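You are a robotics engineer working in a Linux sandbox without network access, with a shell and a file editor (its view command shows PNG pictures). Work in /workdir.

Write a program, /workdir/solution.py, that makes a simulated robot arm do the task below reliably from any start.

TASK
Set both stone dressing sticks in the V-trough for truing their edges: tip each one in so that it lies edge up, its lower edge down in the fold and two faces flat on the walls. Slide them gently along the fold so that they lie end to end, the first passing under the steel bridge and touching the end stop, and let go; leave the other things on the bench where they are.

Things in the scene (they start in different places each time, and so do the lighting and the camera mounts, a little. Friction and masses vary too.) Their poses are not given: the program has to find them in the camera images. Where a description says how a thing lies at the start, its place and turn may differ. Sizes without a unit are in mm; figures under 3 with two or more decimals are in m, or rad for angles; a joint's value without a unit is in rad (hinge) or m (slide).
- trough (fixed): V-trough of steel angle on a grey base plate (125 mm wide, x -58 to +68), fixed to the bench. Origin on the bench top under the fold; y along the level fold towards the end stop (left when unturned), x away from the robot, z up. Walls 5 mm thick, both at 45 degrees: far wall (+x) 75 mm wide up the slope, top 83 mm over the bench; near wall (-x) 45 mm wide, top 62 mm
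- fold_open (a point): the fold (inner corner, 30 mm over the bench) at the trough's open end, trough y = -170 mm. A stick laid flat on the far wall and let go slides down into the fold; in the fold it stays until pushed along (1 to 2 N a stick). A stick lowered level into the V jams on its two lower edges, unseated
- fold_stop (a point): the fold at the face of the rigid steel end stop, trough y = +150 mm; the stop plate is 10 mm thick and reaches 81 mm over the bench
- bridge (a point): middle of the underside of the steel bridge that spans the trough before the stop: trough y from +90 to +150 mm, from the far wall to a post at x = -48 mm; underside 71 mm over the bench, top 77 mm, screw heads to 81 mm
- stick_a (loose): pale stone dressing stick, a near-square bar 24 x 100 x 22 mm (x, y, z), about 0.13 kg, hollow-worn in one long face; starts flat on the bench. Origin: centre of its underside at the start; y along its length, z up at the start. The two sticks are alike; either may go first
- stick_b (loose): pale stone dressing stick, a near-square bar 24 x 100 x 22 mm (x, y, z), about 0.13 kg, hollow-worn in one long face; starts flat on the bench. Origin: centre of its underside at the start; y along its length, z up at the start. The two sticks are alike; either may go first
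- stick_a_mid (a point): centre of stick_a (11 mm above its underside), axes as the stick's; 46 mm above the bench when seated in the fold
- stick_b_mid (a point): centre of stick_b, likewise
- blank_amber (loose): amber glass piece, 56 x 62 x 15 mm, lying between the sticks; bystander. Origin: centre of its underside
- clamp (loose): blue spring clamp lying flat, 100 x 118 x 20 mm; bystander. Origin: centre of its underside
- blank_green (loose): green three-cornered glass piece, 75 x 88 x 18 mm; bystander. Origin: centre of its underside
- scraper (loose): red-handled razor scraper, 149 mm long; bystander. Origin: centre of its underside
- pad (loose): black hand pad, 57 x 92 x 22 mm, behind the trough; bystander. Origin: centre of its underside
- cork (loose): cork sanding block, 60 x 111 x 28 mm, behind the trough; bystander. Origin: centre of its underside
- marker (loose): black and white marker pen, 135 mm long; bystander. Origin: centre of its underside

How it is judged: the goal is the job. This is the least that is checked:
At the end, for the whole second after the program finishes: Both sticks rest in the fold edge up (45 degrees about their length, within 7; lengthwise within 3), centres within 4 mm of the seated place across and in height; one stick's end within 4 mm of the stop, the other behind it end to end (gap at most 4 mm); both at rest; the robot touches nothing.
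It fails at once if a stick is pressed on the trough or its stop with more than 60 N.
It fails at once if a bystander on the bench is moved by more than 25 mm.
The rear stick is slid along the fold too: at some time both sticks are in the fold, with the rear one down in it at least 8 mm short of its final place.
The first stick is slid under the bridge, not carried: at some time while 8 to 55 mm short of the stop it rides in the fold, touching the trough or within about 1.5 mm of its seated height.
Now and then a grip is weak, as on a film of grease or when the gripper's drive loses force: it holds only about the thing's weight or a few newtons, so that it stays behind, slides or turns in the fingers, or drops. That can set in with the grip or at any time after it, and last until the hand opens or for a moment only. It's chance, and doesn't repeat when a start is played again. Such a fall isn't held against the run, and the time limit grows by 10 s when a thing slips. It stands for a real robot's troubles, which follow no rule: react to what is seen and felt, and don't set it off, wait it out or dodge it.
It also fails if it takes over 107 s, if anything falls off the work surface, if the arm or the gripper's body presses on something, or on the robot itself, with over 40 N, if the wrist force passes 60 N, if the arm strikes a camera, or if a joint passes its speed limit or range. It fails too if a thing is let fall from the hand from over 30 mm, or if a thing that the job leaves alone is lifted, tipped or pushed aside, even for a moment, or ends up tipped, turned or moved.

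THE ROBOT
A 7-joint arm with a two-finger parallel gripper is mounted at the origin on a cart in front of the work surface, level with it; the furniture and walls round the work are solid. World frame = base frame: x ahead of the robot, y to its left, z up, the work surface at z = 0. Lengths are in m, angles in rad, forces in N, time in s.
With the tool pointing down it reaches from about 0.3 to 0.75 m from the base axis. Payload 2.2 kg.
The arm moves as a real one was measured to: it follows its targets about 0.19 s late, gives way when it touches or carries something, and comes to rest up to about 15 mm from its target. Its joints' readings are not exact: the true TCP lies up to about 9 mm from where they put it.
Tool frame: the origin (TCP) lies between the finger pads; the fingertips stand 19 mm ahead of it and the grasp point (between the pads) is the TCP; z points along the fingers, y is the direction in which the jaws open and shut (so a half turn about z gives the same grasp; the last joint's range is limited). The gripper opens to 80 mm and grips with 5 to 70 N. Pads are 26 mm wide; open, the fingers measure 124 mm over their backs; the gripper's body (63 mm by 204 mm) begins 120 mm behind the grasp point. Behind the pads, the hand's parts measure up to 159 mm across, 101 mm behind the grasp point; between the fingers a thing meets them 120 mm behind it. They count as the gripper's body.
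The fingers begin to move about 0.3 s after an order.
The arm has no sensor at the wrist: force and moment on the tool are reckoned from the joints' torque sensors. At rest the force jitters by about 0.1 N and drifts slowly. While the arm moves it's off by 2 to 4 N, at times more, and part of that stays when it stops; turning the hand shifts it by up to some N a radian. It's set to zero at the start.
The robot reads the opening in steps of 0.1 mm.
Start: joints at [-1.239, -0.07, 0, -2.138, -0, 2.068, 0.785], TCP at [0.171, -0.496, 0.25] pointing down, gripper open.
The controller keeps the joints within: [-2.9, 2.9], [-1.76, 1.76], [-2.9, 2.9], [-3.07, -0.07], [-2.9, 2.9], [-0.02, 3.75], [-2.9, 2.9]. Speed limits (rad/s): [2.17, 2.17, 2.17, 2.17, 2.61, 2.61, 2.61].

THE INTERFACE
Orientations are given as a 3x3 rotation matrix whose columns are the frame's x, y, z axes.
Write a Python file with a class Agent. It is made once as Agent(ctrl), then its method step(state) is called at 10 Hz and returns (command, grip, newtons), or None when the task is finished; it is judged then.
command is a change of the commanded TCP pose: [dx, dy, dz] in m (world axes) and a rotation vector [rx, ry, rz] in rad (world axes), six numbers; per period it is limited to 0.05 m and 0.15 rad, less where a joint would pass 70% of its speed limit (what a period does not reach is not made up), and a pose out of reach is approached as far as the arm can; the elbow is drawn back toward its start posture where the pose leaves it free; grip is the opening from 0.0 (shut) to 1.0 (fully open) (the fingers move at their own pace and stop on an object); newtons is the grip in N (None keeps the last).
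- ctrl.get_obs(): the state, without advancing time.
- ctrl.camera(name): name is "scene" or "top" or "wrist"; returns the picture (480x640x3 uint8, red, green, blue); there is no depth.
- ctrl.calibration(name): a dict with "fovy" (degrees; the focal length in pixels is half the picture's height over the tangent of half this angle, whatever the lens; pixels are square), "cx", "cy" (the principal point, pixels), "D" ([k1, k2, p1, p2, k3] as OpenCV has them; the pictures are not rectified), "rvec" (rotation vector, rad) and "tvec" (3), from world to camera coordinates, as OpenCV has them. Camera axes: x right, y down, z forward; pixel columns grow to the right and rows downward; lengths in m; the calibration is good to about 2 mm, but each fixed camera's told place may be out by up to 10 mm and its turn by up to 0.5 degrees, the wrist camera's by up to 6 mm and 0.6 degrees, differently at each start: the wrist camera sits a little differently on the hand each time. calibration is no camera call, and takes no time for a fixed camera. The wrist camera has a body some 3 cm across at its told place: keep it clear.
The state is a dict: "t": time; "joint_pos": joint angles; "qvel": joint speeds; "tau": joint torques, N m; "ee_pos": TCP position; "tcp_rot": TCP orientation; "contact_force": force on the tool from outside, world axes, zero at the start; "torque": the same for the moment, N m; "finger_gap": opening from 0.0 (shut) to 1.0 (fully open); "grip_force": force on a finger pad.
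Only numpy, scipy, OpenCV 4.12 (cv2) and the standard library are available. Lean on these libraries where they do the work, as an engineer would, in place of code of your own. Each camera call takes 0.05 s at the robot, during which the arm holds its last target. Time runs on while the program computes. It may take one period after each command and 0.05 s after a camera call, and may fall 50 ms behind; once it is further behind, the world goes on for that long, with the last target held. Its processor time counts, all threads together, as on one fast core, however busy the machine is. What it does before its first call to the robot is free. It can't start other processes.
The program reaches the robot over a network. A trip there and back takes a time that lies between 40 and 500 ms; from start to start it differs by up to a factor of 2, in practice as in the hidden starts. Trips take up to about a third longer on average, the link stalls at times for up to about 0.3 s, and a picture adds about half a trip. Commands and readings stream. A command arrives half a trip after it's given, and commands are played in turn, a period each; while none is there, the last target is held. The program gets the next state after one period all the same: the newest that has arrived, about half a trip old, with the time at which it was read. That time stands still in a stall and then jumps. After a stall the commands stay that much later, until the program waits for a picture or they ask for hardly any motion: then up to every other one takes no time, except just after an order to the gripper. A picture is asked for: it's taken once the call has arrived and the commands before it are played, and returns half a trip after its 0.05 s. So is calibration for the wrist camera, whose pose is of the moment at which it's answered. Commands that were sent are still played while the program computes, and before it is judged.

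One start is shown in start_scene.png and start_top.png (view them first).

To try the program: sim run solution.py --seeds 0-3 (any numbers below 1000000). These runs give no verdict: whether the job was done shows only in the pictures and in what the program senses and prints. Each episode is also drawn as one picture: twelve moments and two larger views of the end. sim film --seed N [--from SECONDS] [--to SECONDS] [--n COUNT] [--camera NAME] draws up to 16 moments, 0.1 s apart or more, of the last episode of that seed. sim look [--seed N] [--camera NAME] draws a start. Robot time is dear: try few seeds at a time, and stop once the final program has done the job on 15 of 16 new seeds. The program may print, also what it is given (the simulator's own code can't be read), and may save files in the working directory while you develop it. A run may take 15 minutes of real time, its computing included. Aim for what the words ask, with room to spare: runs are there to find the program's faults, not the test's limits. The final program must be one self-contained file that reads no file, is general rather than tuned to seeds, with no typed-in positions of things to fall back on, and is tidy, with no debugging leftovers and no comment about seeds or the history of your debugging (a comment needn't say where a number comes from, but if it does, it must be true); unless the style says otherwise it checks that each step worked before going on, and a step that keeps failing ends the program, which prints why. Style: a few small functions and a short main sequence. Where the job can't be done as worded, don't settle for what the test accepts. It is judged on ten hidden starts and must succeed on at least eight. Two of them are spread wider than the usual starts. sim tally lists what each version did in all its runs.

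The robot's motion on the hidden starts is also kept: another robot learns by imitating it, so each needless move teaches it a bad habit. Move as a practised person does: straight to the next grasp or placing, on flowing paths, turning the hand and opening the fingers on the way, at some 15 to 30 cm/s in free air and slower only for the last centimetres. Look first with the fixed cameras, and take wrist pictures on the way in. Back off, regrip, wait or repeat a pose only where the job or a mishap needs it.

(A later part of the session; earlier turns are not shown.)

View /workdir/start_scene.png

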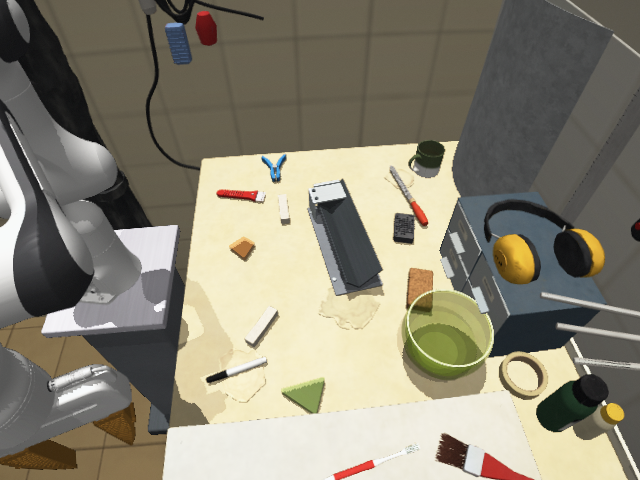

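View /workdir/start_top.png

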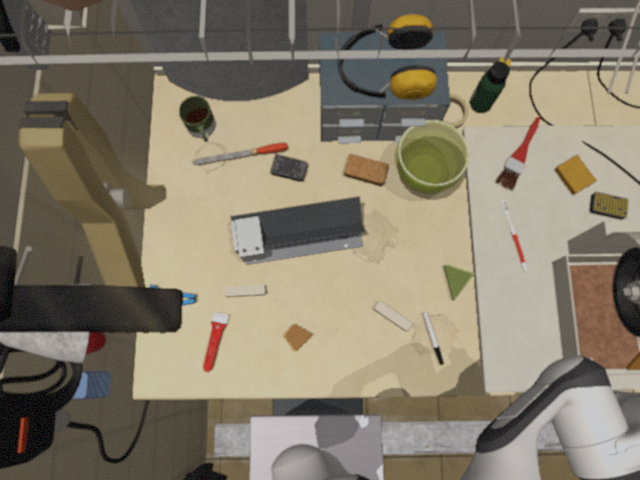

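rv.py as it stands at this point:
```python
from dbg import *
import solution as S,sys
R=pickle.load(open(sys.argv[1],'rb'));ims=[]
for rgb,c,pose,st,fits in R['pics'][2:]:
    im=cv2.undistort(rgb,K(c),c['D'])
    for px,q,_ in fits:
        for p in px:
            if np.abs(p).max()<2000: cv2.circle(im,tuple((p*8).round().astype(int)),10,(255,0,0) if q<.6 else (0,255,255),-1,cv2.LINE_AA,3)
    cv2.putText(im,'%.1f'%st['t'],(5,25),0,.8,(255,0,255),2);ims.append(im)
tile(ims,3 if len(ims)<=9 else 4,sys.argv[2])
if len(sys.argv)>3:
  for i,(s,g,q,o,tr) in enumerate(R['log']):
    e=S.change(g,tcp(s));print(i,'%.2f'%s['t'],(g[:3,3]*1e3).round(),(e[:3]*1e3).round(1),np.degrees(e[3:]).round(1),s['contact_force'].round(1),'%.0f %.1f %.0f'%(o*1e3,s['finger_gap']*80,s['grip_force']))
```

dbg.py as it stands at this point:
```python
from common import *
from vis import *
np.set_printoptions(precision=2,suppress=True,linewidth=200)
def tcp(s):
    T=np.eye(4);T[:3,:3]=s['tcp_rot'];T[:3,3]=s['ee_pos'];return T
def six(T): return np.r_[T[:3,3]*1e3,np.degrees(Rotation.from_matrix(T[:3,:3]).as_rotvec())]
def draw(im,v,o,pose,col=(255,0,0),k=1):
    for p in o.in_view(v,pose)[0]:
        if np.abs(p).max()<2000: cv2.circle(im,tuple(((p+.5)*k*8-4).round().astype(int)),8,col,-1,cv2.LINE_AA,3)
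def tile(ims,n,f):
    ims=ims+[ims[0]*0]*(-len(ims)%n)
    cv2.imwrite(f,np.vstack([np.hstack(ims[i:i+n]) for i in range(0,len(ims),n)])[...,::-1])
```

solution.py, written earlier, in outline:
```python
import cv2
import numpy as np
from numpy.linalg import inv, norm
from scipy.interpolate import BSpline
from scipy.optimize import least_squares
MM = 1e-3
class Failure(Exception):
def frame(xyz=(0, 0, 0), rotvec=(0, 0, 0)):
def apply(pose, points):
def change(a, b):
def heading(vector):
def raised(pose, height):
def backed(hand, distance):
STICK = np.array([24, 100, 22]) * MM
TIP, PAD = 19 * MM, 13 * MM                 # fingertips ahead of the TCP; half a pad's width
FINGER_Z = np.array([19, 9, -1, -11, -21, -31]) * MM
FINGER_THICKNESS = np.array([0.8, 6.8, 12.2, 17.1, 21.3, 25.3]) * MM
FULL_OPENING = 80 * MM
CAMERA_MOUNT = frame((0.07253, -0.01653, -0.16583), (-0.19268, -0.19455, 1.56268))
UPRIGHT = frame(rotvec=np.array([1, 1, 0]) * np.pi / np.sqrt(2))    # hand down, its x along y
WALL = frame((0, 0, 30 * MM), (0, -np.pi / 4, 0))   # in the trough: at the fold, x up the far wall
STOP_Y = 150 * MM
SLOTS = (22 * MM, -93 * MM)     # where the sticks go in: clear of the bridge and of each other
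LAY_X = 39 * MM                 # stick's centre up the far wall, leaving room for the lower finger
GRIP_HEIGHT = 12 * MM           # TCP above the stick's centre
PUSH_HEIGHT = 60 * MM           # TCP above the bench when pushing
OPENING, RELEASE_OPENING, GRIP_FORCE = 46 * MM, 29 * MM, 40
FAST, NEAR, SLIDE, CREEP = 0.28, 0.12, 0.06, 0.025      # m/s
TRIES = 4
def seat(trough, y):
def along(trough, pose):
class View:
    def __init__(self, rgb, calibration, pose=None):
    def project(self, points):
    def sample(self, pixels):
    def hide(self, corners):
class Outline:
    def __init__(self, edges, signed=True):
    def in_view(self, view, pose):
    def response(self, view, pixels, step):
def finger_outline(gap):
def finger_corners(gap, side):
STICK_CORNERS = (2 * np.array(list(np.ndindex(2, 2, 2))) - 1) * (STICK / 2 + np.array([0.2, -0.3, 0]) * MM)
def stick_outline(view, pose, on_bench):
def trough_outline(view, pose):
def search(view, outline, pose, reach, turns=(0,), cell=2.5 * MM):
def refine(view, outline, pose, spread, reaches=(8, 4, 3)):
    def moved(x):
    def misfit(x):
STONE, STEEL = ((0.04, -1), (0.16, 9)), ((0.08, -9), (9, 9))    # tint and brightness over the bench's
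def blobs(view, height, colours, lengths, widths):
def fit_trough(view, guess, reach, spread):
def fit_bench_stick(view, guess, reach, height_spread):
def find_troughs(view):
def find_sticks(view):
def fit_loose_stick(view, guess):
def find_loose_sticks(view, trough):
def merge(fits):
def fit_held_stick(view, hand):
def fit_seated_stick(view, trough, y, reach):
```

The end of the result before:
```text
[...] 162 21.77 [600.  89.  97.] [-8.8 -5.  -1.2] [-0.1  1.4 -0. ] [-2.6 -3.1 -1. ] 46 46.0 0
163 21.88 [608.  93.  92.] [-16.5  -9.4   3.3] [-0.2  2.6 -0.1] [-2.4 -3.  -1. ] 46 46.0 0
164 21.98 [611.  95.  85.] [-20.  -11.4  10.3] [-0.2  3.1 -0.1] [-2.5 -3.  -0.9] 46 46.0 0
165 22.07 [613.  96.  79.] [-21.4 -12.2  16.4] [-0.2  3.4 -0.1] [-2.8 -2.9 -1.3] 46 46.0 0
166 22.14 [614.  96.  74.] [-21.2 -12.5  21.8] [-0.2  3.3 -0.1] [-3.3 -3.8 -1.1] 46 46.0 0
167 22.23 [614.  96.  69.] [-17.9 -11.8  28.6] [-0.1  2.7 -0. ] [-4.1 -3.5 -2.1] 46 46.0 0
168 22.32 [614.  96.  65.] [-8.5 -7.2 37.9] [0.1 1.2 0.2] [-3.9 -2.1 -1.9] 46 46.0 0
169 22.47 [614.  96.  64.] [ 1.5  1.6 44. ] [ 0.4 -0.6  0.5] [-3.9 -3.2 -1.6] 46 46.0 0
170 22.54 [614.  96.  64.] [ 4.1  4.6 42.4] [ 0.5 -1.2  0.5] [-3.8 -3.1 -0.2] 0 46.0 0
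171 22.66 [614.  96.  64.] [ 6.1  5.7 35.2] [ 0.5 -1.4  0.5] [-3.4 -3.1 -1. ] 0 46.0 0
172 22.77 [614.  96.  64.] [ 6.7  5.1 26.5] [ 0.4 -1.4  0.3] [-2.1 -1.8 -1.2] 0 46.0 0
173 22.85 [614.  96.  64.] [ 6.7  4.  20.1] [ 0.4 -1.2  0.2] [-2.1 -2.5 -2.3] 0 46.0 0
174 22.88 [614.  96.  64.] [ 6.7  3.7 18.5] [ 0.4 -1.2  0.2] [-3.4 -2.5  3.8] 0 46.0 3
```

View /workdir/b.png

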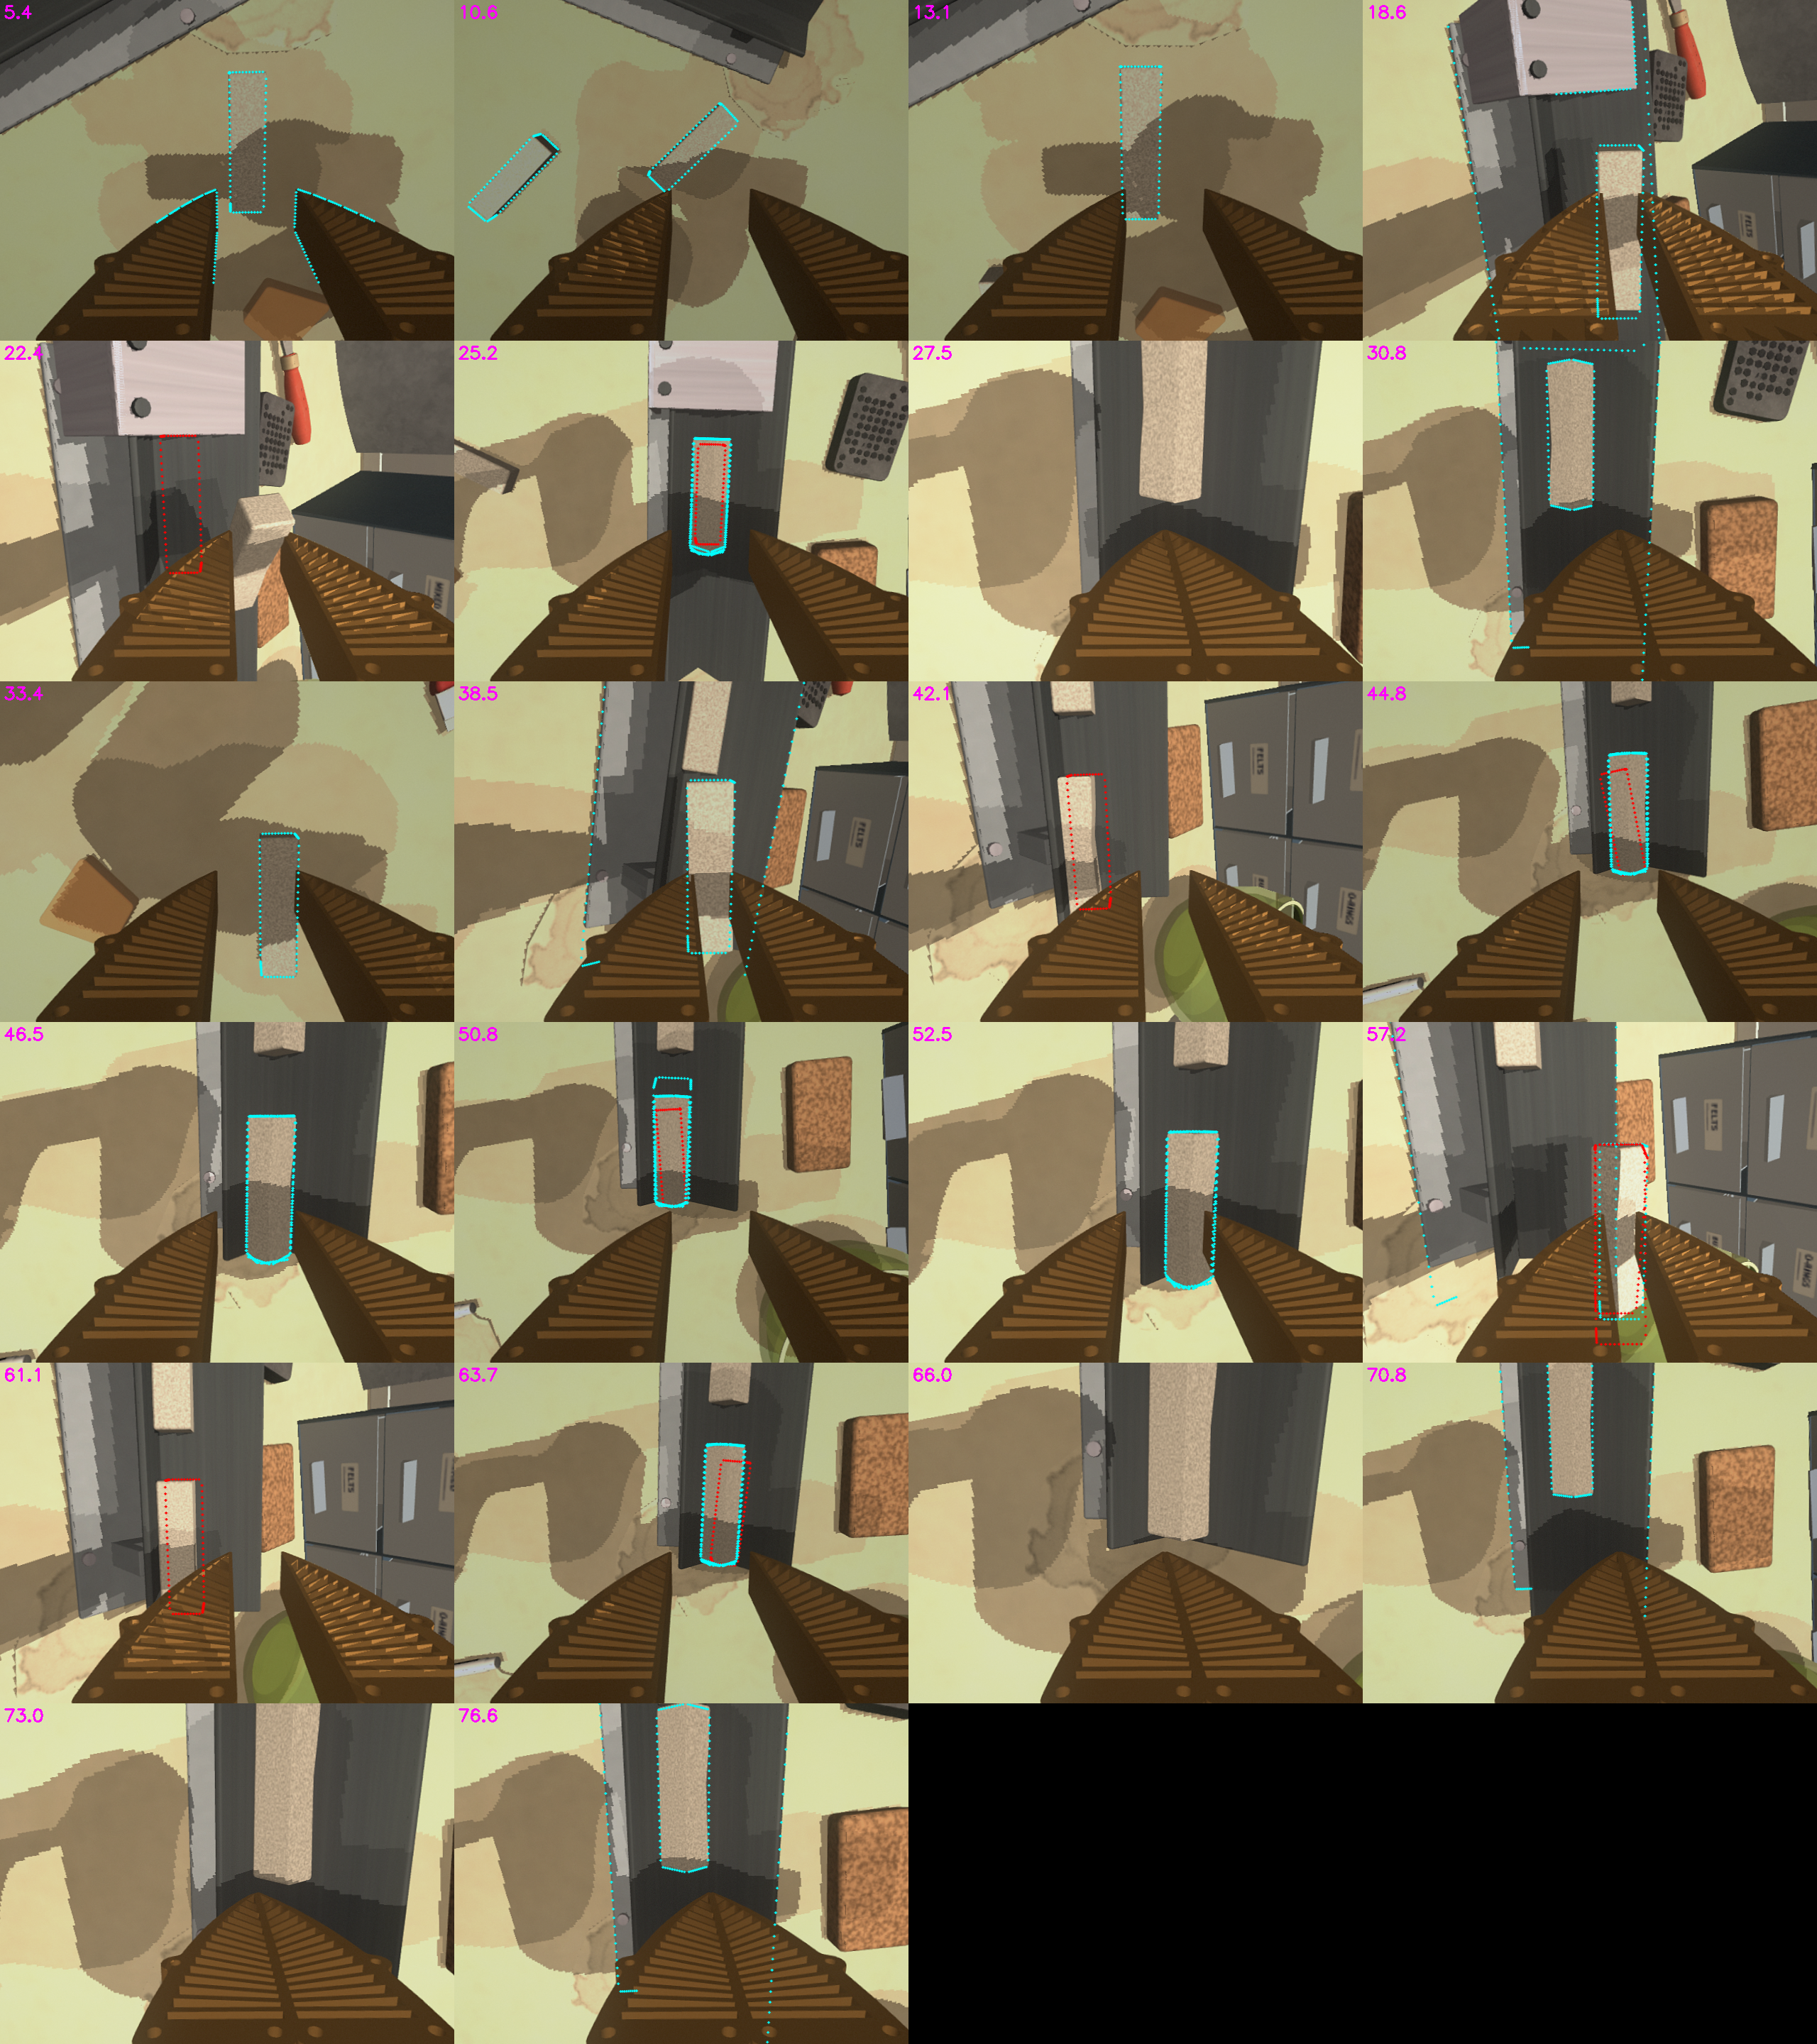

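```bash
cd /workdir; python3 rv.py d/r_659_-11.pkl b.png 1 | sed -n '45,80p;150,190p'; cat > t6.py <<'E'
from dbg import *
import solution as S
R=pickle.load(open('d/r_659_-11.pkl','rb'));R2=pickle.load(open('d/r_593_84.pkl','rb'))
ims=[]
for P in (R['pics'][7],R['pics'][13],R['pics'][5],R2['pics'][3]):
    rgb,c,pose,st,f=P;ims.append(cv2.resize(cv2.undistort(rgb,K(c),c['D']),None,fx=1.5,fy=1.5))
    if P is R2['pics'][3]:
      for px,q,_ in f:
        for p in px: cv2.circle(ims[-1],tuple((p*1.5).round().astype(int)),2,(255,0,0),-1)
tile(ims,2,'a.png')
E
python3 t6.py
```

View /workdir/a.png

```text
44 7.27 [506. -81.  23.] [-1.2  0.2  0.2] [0.1 0.1 0.3] [ 5.  -0.7  1. ] 0 46.0 0
45 7.32 [506. -81.  23.] [-0.7 -0.1  0.5] [0.  0.1 0.3] [ 5.3 -0.4  0.7] 0 45.9 0
46 7.38 [506. -81.  23.] [-0.  -0.5  0.8] [-0.   0.   0.3] [4.9 0.7 0.3] 0 42.0 0
47 7.48 [506. -81.  23.] [ 0.9 -1.   1.3] [-0.1 -0.1  0.3] [ 3.1 -0.4 -0.6] 0 32.8 0
48 7.67 [506. -81.  26.] [ 1.8 -1.  -0.8] [-0.2 -0.1  0.1] [ 2.4 -0.4 -1.3] 0 22.6 40
49 7.72 [506. -81.  35.] [ 1.8 -1.1 -9.9] [-0.2 -0.1 -0.1] [ 2.5 -0.1 -1.6] 0 22.6 40
50 7.80 [507. -80.  53.] [  0.9  -2.2 -28.1] [-0.3  0.3 -1.2] [ 3.3 -0.1 -1.9] 0 23.5 15
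51 7.90 [510. -77.  78.] [ -2.2  -5.6 -52.8] [-0.7  1.7 -4.9] [ 3.8  0.4 -2. ] 0 23.8 12
52 7.92 [516. -71.  99.] [ -7.6 -11.2 -73.8] [ -1.3   4.1 -10.8] [ 3.6  0.7 -1.7] 0 23.8 12
53 8.03 [522. -65. 112.] [-13.1 -17.1 -87.5] [ -1.7   6.7 -17. ] [ 3.8  1.  -1.7] 0 23.8 12
54 8.12 [528. -59. 122.] [-18.7 -23.1 -97.3] [ -1.7   9.3 -23.3] [ 3.7  0.7 -2.2] 0 23.8 12
55 8.34 [534. -53. 130.] [ -24.1  -29.2 -104.6] [ -1.3  11.9 -29.4] [ 3.7  1.6 -1.9] 0 23.8 12
56 8.44 [539. -47. 135.] [ -29.9  -35.4 -110. ] [ -0.5  14.5 -35.4] [ 3.5  1.8 -2.6] 0 23.7 12
57 8.55 [546. -41. 139.] [ -35.2  -41.5 -112. ] [  0.8  16.9 -41.3] [ 5.  -0.6 -3.1] 0 23.6 12
58 8.65 [552. -35. 143.] [ -42.2  -46.7 -109.2] [  2.5  19.6 -46.5] [ 3.7 -1.9 -2.8] 0 23.0 12
59 8.78 [549. -37. 143.] [-37.8 -43.  -91.5] [  2.5  18.3 -43. ] [ 2.8 -1.4 -1.5] 46 11.0 0
60 8.88 [544. -41. 145.] [-25.  -35.2 -71.7] [  2.5  15.3 -39.2] [ 4.9 -0.5  0.6] 46 1.3 0
61 8.94 [532. -49. 150.] [ -8.1 -23.2 -60.9] [  2.4  10.8 -36.4] [ 4.5 -1.8 -0.1] 46 0.4 0
62 9.00 [516. -61. 156.] [ 10.9  -7.9 -55.2] [  2.4   5.3 -33.7] [ 5.  -1.5 -0.3] 46 0.4 0
63 9.10 [501. -72. 162.] [ 31.   11.4 -45.5] [  3.5  -1.4 -28. ] [ 5.1 -0.9  1.8] 46 0.4 0
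64 9.28 [489. -81. 167.] [ 49.8  34.  -35.4] [  5.1  -8.9 -17.2] [ 4.4 -2.5 -1.6] 46 0.4 0
65 9.35 [484. -85. 169.] [ 59.   43.3 -34.5] [  5.8 -12.4 -12.5] [ 4.9 -1.2 -0.2] 46 0.4 0
66 9.38 [482. -86. 170.] [ 62.1  46.5 -33.9] [  5.9 -13.7 -10.4] [ 5.4 -1.2 -0. ] 46 0.4 0
67 9.48 [482. -86. 170.] [ 66.1  52.  -31.5] [  5.7 -15.9  -4.9] [6.4 0.2 0.7] 46 0.4 0
68 9.67 [482. -86. 170.] [ 66.5  50.  -26.7] [  5.  -16.7  -1.1] [ 8.   1.6 -0.6] 46 0.8 0
69 9.75 [488. -89. 177.] [ 57.4  46.  -29.5] [  5.2 -14.3  -0.4] [7.7 0.1 0. ] 46 6.6 0
70 10.77 [488. -88. 175.] [-0.3 -0.7  2.2] [-0.1 -0.1  2.6] [ 6.4 -0.3  0.8] 46 46.0 0
71 10.88 [489. -87. 172.] [-0.6 -1.9  6. ] [-0.3 -0.2  6.7] [ 6.5 -0.2  0.9] 46 46.0 0
72 10.97 [489. -85. 166.] [-1.1 -3.5 11.7] [-0.5 -0.3 12.3] [ 6.5 -0.2  0.9] 46 46.0 0
73 11.07 [490. -84. 159.] [-1.6 -5.2 18.6] [-0.7 -0.5 18.5] [ 6.6 -0.2  0.9] 46 46.0 0
74 11.17 [490. -82. 151.] [-2.1 -7.  26.4] [-0.8 -0.7 24.7] [ 6.5 -0.2  0.9] 46 46.0 0
75 11.24 [491. -80. 142.] [-2.6 -8.7 35.7] [-1.  -0.9 30.8] [ 6.4 -0.1  0.9] 46 46.0 0
76 11.34 [491. -79. 130.] [ -3.1 -10.4  47.3] [-1.1 -1.  36.8] [ 6.5 -0.2  1.3] 46 46.0 0
77 11.48 [492. -77. 115.] [ -3.7 -11.7  62.2] [-1.1 -1.2 41.5] [6.7 0.5 0.6] 46 46.0 0
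78 11.58 [492. -76.  98.] [ -4.9 -11.5  75.1] [-0.9 -0.9 42.6] [ 6.6 -1.2  1.2] 46 46.0 0
79 11.65 [492. -76.  90.] [ -6.  -10.2  79.4] [-0.6 -0.6 41. ] [ 8.  -0.4  0.5] 46 46.0 0
149 20.57 [683.  47.  81.] [ 2.2 -2.6 16.6] [-0.7 -1.2  0.5] [-9.2  3.4 13.8] 29 20.4 40
150 20.68 [676.  48.  89.] [ 9.1 -3.3  7.9] [-0.7 -1.3  0.6] [-10.2   3.5  14.7] 29 20.4 40
151 20.77 [670.  49.  98.] [15.  -4.  -1.4] [-0.6 -1.3  0.6] [-9.5  3.5 15.1] 29 20.4 40
152 20.88 [664.  49. 108.] [ 20.   -4.6 -11.3] [-0.6 -1.4  0.6] [-8.6  3.5 15.8] 29 20.4 40
153 20.99 [661.  50. 118.] [ 24.1  -4.9 -24. ] [-0.7 -1.3  0.7] [4.5 6.2 4.5] 29 27.2 0
154 21.09 [659.  50. 127.] [ 25.3  -4.9 -41. ] [-0.9 -0.7  0.8] [4.2 5.8 4.4] 29 28.8 0
155 21.14 [658.  50. 129.] [ 25.1  -5.1 -47.3] [-1.  -0.5  0.8] [4.2 4.8 1.8] 29 28.9 0
156 21.23 [658.  50. 129.] [ 24.9  -5.4 -48.3] [-1.  -0.5  0.7] [5.8 3.2 3. ] 29 29.1 1
157 21.33 [658.  50. 129.] [ 25.7  -6.3 -45.5] [-1.  -0.8  0.4] [5.7 4.7 0.2] 29 29.1 1
158 21.44 [662.  45. 133.] [ 21.6  -3.5 -43.3] [-0.9 -0.3  0.4] [6.8 5.2 0.6] 46 29.1 1
159 22.52 [662.  44. 134.] [ 0.1  1.  -1.3] [-0.8 -1.5 -0.3] [7.4 5.9 1.7] 46 29.1 1
160 22.62 [661.  42. 136.] [ 0.4  2.7 -3.4] [-1.9 -4.  -0.7] [7.3 5.9 1.7] 46 29.1 1
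161 22.72 [661.  40. 139.] [ 0.7  5.  -6.2] [-3.3 -7.4 -1.2] [7.3 5.9 1.7] 46 29.1 1
162 22.80 [661.  38. 142.] [ 1.   7.4 -9.4] [ -4.6 -11.2  -1.8] [7.3 5.9 1.6] 46 29.1 1
163 22.90 [660.  35. 145.] [  1.4   9.9 -12.5] [ -5.6 -15.   -2.3] [7.4 5.9 1.6] 46 29.1 1
164 23.02 [660.  33. 148.] [  1.7  12.4 -15.6] [ -6.4 -18.8  -2.6] [7.4 5.8 1.8] 46 29.1 1
165 23.12 [660.  30. 151.] [  1.9  15.3 -18.7] [ -6.8 -22.5  -2.9] [6.6 5.4 1.6] 46 29.1 1
166 23.19 [659.  28. 154.] [  2.4  17.7 -21.1] [ -6.9 -26.   -3. ] [5.6 4.4 1.7] 46 29.1 1
167 23.29 [659.  25. 158.] [  5.8  20.  -20.5] [ -6.3 -28.9  -2.9] [4.1 4.2 1.9] 46 34.5 0
168 23.38 [659.  23. 161.] [ 10.3  22.3 -18.3] [ -5.4 -31.3  -2.1] [6.3 3.8 0. ] 46 42.2 0
169 23.48 [658.  20. 164.] [ 13.8  22.7 -15.1] [ -3.9 -32.5  -1. ] [7.3 4.4 0.9] 46 45.5 0
170 23.57 [658.  18. 167.] [ 15.1  20.7 -11.5] [ -1.9 -32.7  -0.4] [7.3 3.8 1.3] 46 46.0 0
171 23.71 [658.  16. 169.] [14.  16.2 -5.6] [  0.2 -30.5   0.5] [7.  3.4 1.9] 46 46.0 0
172 23.82 [658.  16. 170.] [10.6 14.1 -3.5] [  1.4 -27.5   1.2] [8.3 3.8 3.1] 46 46.0 0
173 23.92 [658.  15. 170.] [ 4.9 12.3 -5. ] [  2.1 -23.4   1.6] [7.6 3.3 1.5] 46 46.0 0
174 23.98 [658.  15. 170.] [ 1.  11.7 -5.7] [  2.3 -20.5   1.8] [8.1 4.4 1.2] 46 46.0 0
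175 24.08 [658.  15. 170.] [-3.  11.7 -4.4] [  2.5 -16.5   2.1] [7.8 3.6 2.1] 46 46.0 0
176 24.18 [663.  15. 179.] [-10.5  11.7  -9.8] [  2.3 -11.1   1.4] [9.3 4.7 1.3] 0 46.0 0
177 25.34 [664.   8. 172.] [-0.6  8.6  7.7] [ 0.  -0.2  0.2] [ 8.1  3.6 -0.5] 0 46.0 0
178 25.43 [664.  -5. 160.] [-1.4 21.8 20.1] [ 0.1 -0.6  0.5] [ 8.1  3.7 -0.2] 0 46.0 0
179 25.53 [665. -23. 142.] [-2.4 39.7 37.6] [ 0.1 -1.1  0.9] [ 8.2  3.6 -0.4] 0 46.0 0
180 25.62 [666. -42. 123.] [-3.1 58.2 57.5] [ 0.2 -1.5  1.2] [ 8.3  3.7 -0.3] 0 46.0 0
181 25.73 [665. -49.  97.] [-2.5 65.7 83. ] [ 0.2 -1.6  1.3] [ 8.3  3.7 -0.4] 0 46.0 0
182 25.83 [665. -50.  76.] [ -2.4  66.6 103.9] [ 0.2 -1.6  1.3] [ 8.3  3.7 -0.3] 0 46.0 0
183 25.93 [665. -50.  68.] [ -2.4  66.7 111.6] [ 0.2 -1.6  1.3] [ 8.2  4.6 -0.3] 0 46.0 0
184 25.98 [665. -50.  63.] [ -2.5  66.4 116.5] [ 0.2 -1.5  1.3] [8.6 5.  0.4] 0 46.0 0
185 26.12 [665. -50.  59.] [ -3.9  62.3 114.9] [ 0.  -1.   1.3] [10.   5.8  2. ] 0 44.9 0
186 26.22 [665. -50.  57.] [ -5.1  54.3 107.5] [ 0.1 -0.4  1. ] [8.8 4.9 1.1] 0 36.8 0
187 26.26 [665. -50.  57.] [ -5.1  49.  102.8] [ 0.  -0.2  0.8] [9.3 4.9 0.6] 0 32.8 0
188 26.36 [665. -50.  57.] [-4.6 32.3 87.5] [-0.1  0.2  0.3] [8.3 4.2 0.6] 0 22.9 0
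189 26.43 [665. -50.  57.] [-5.2 19.9 74.2] [-0.1  0.7 -0.1] [10.1  3.9  1.9] 0 16.4 0
```

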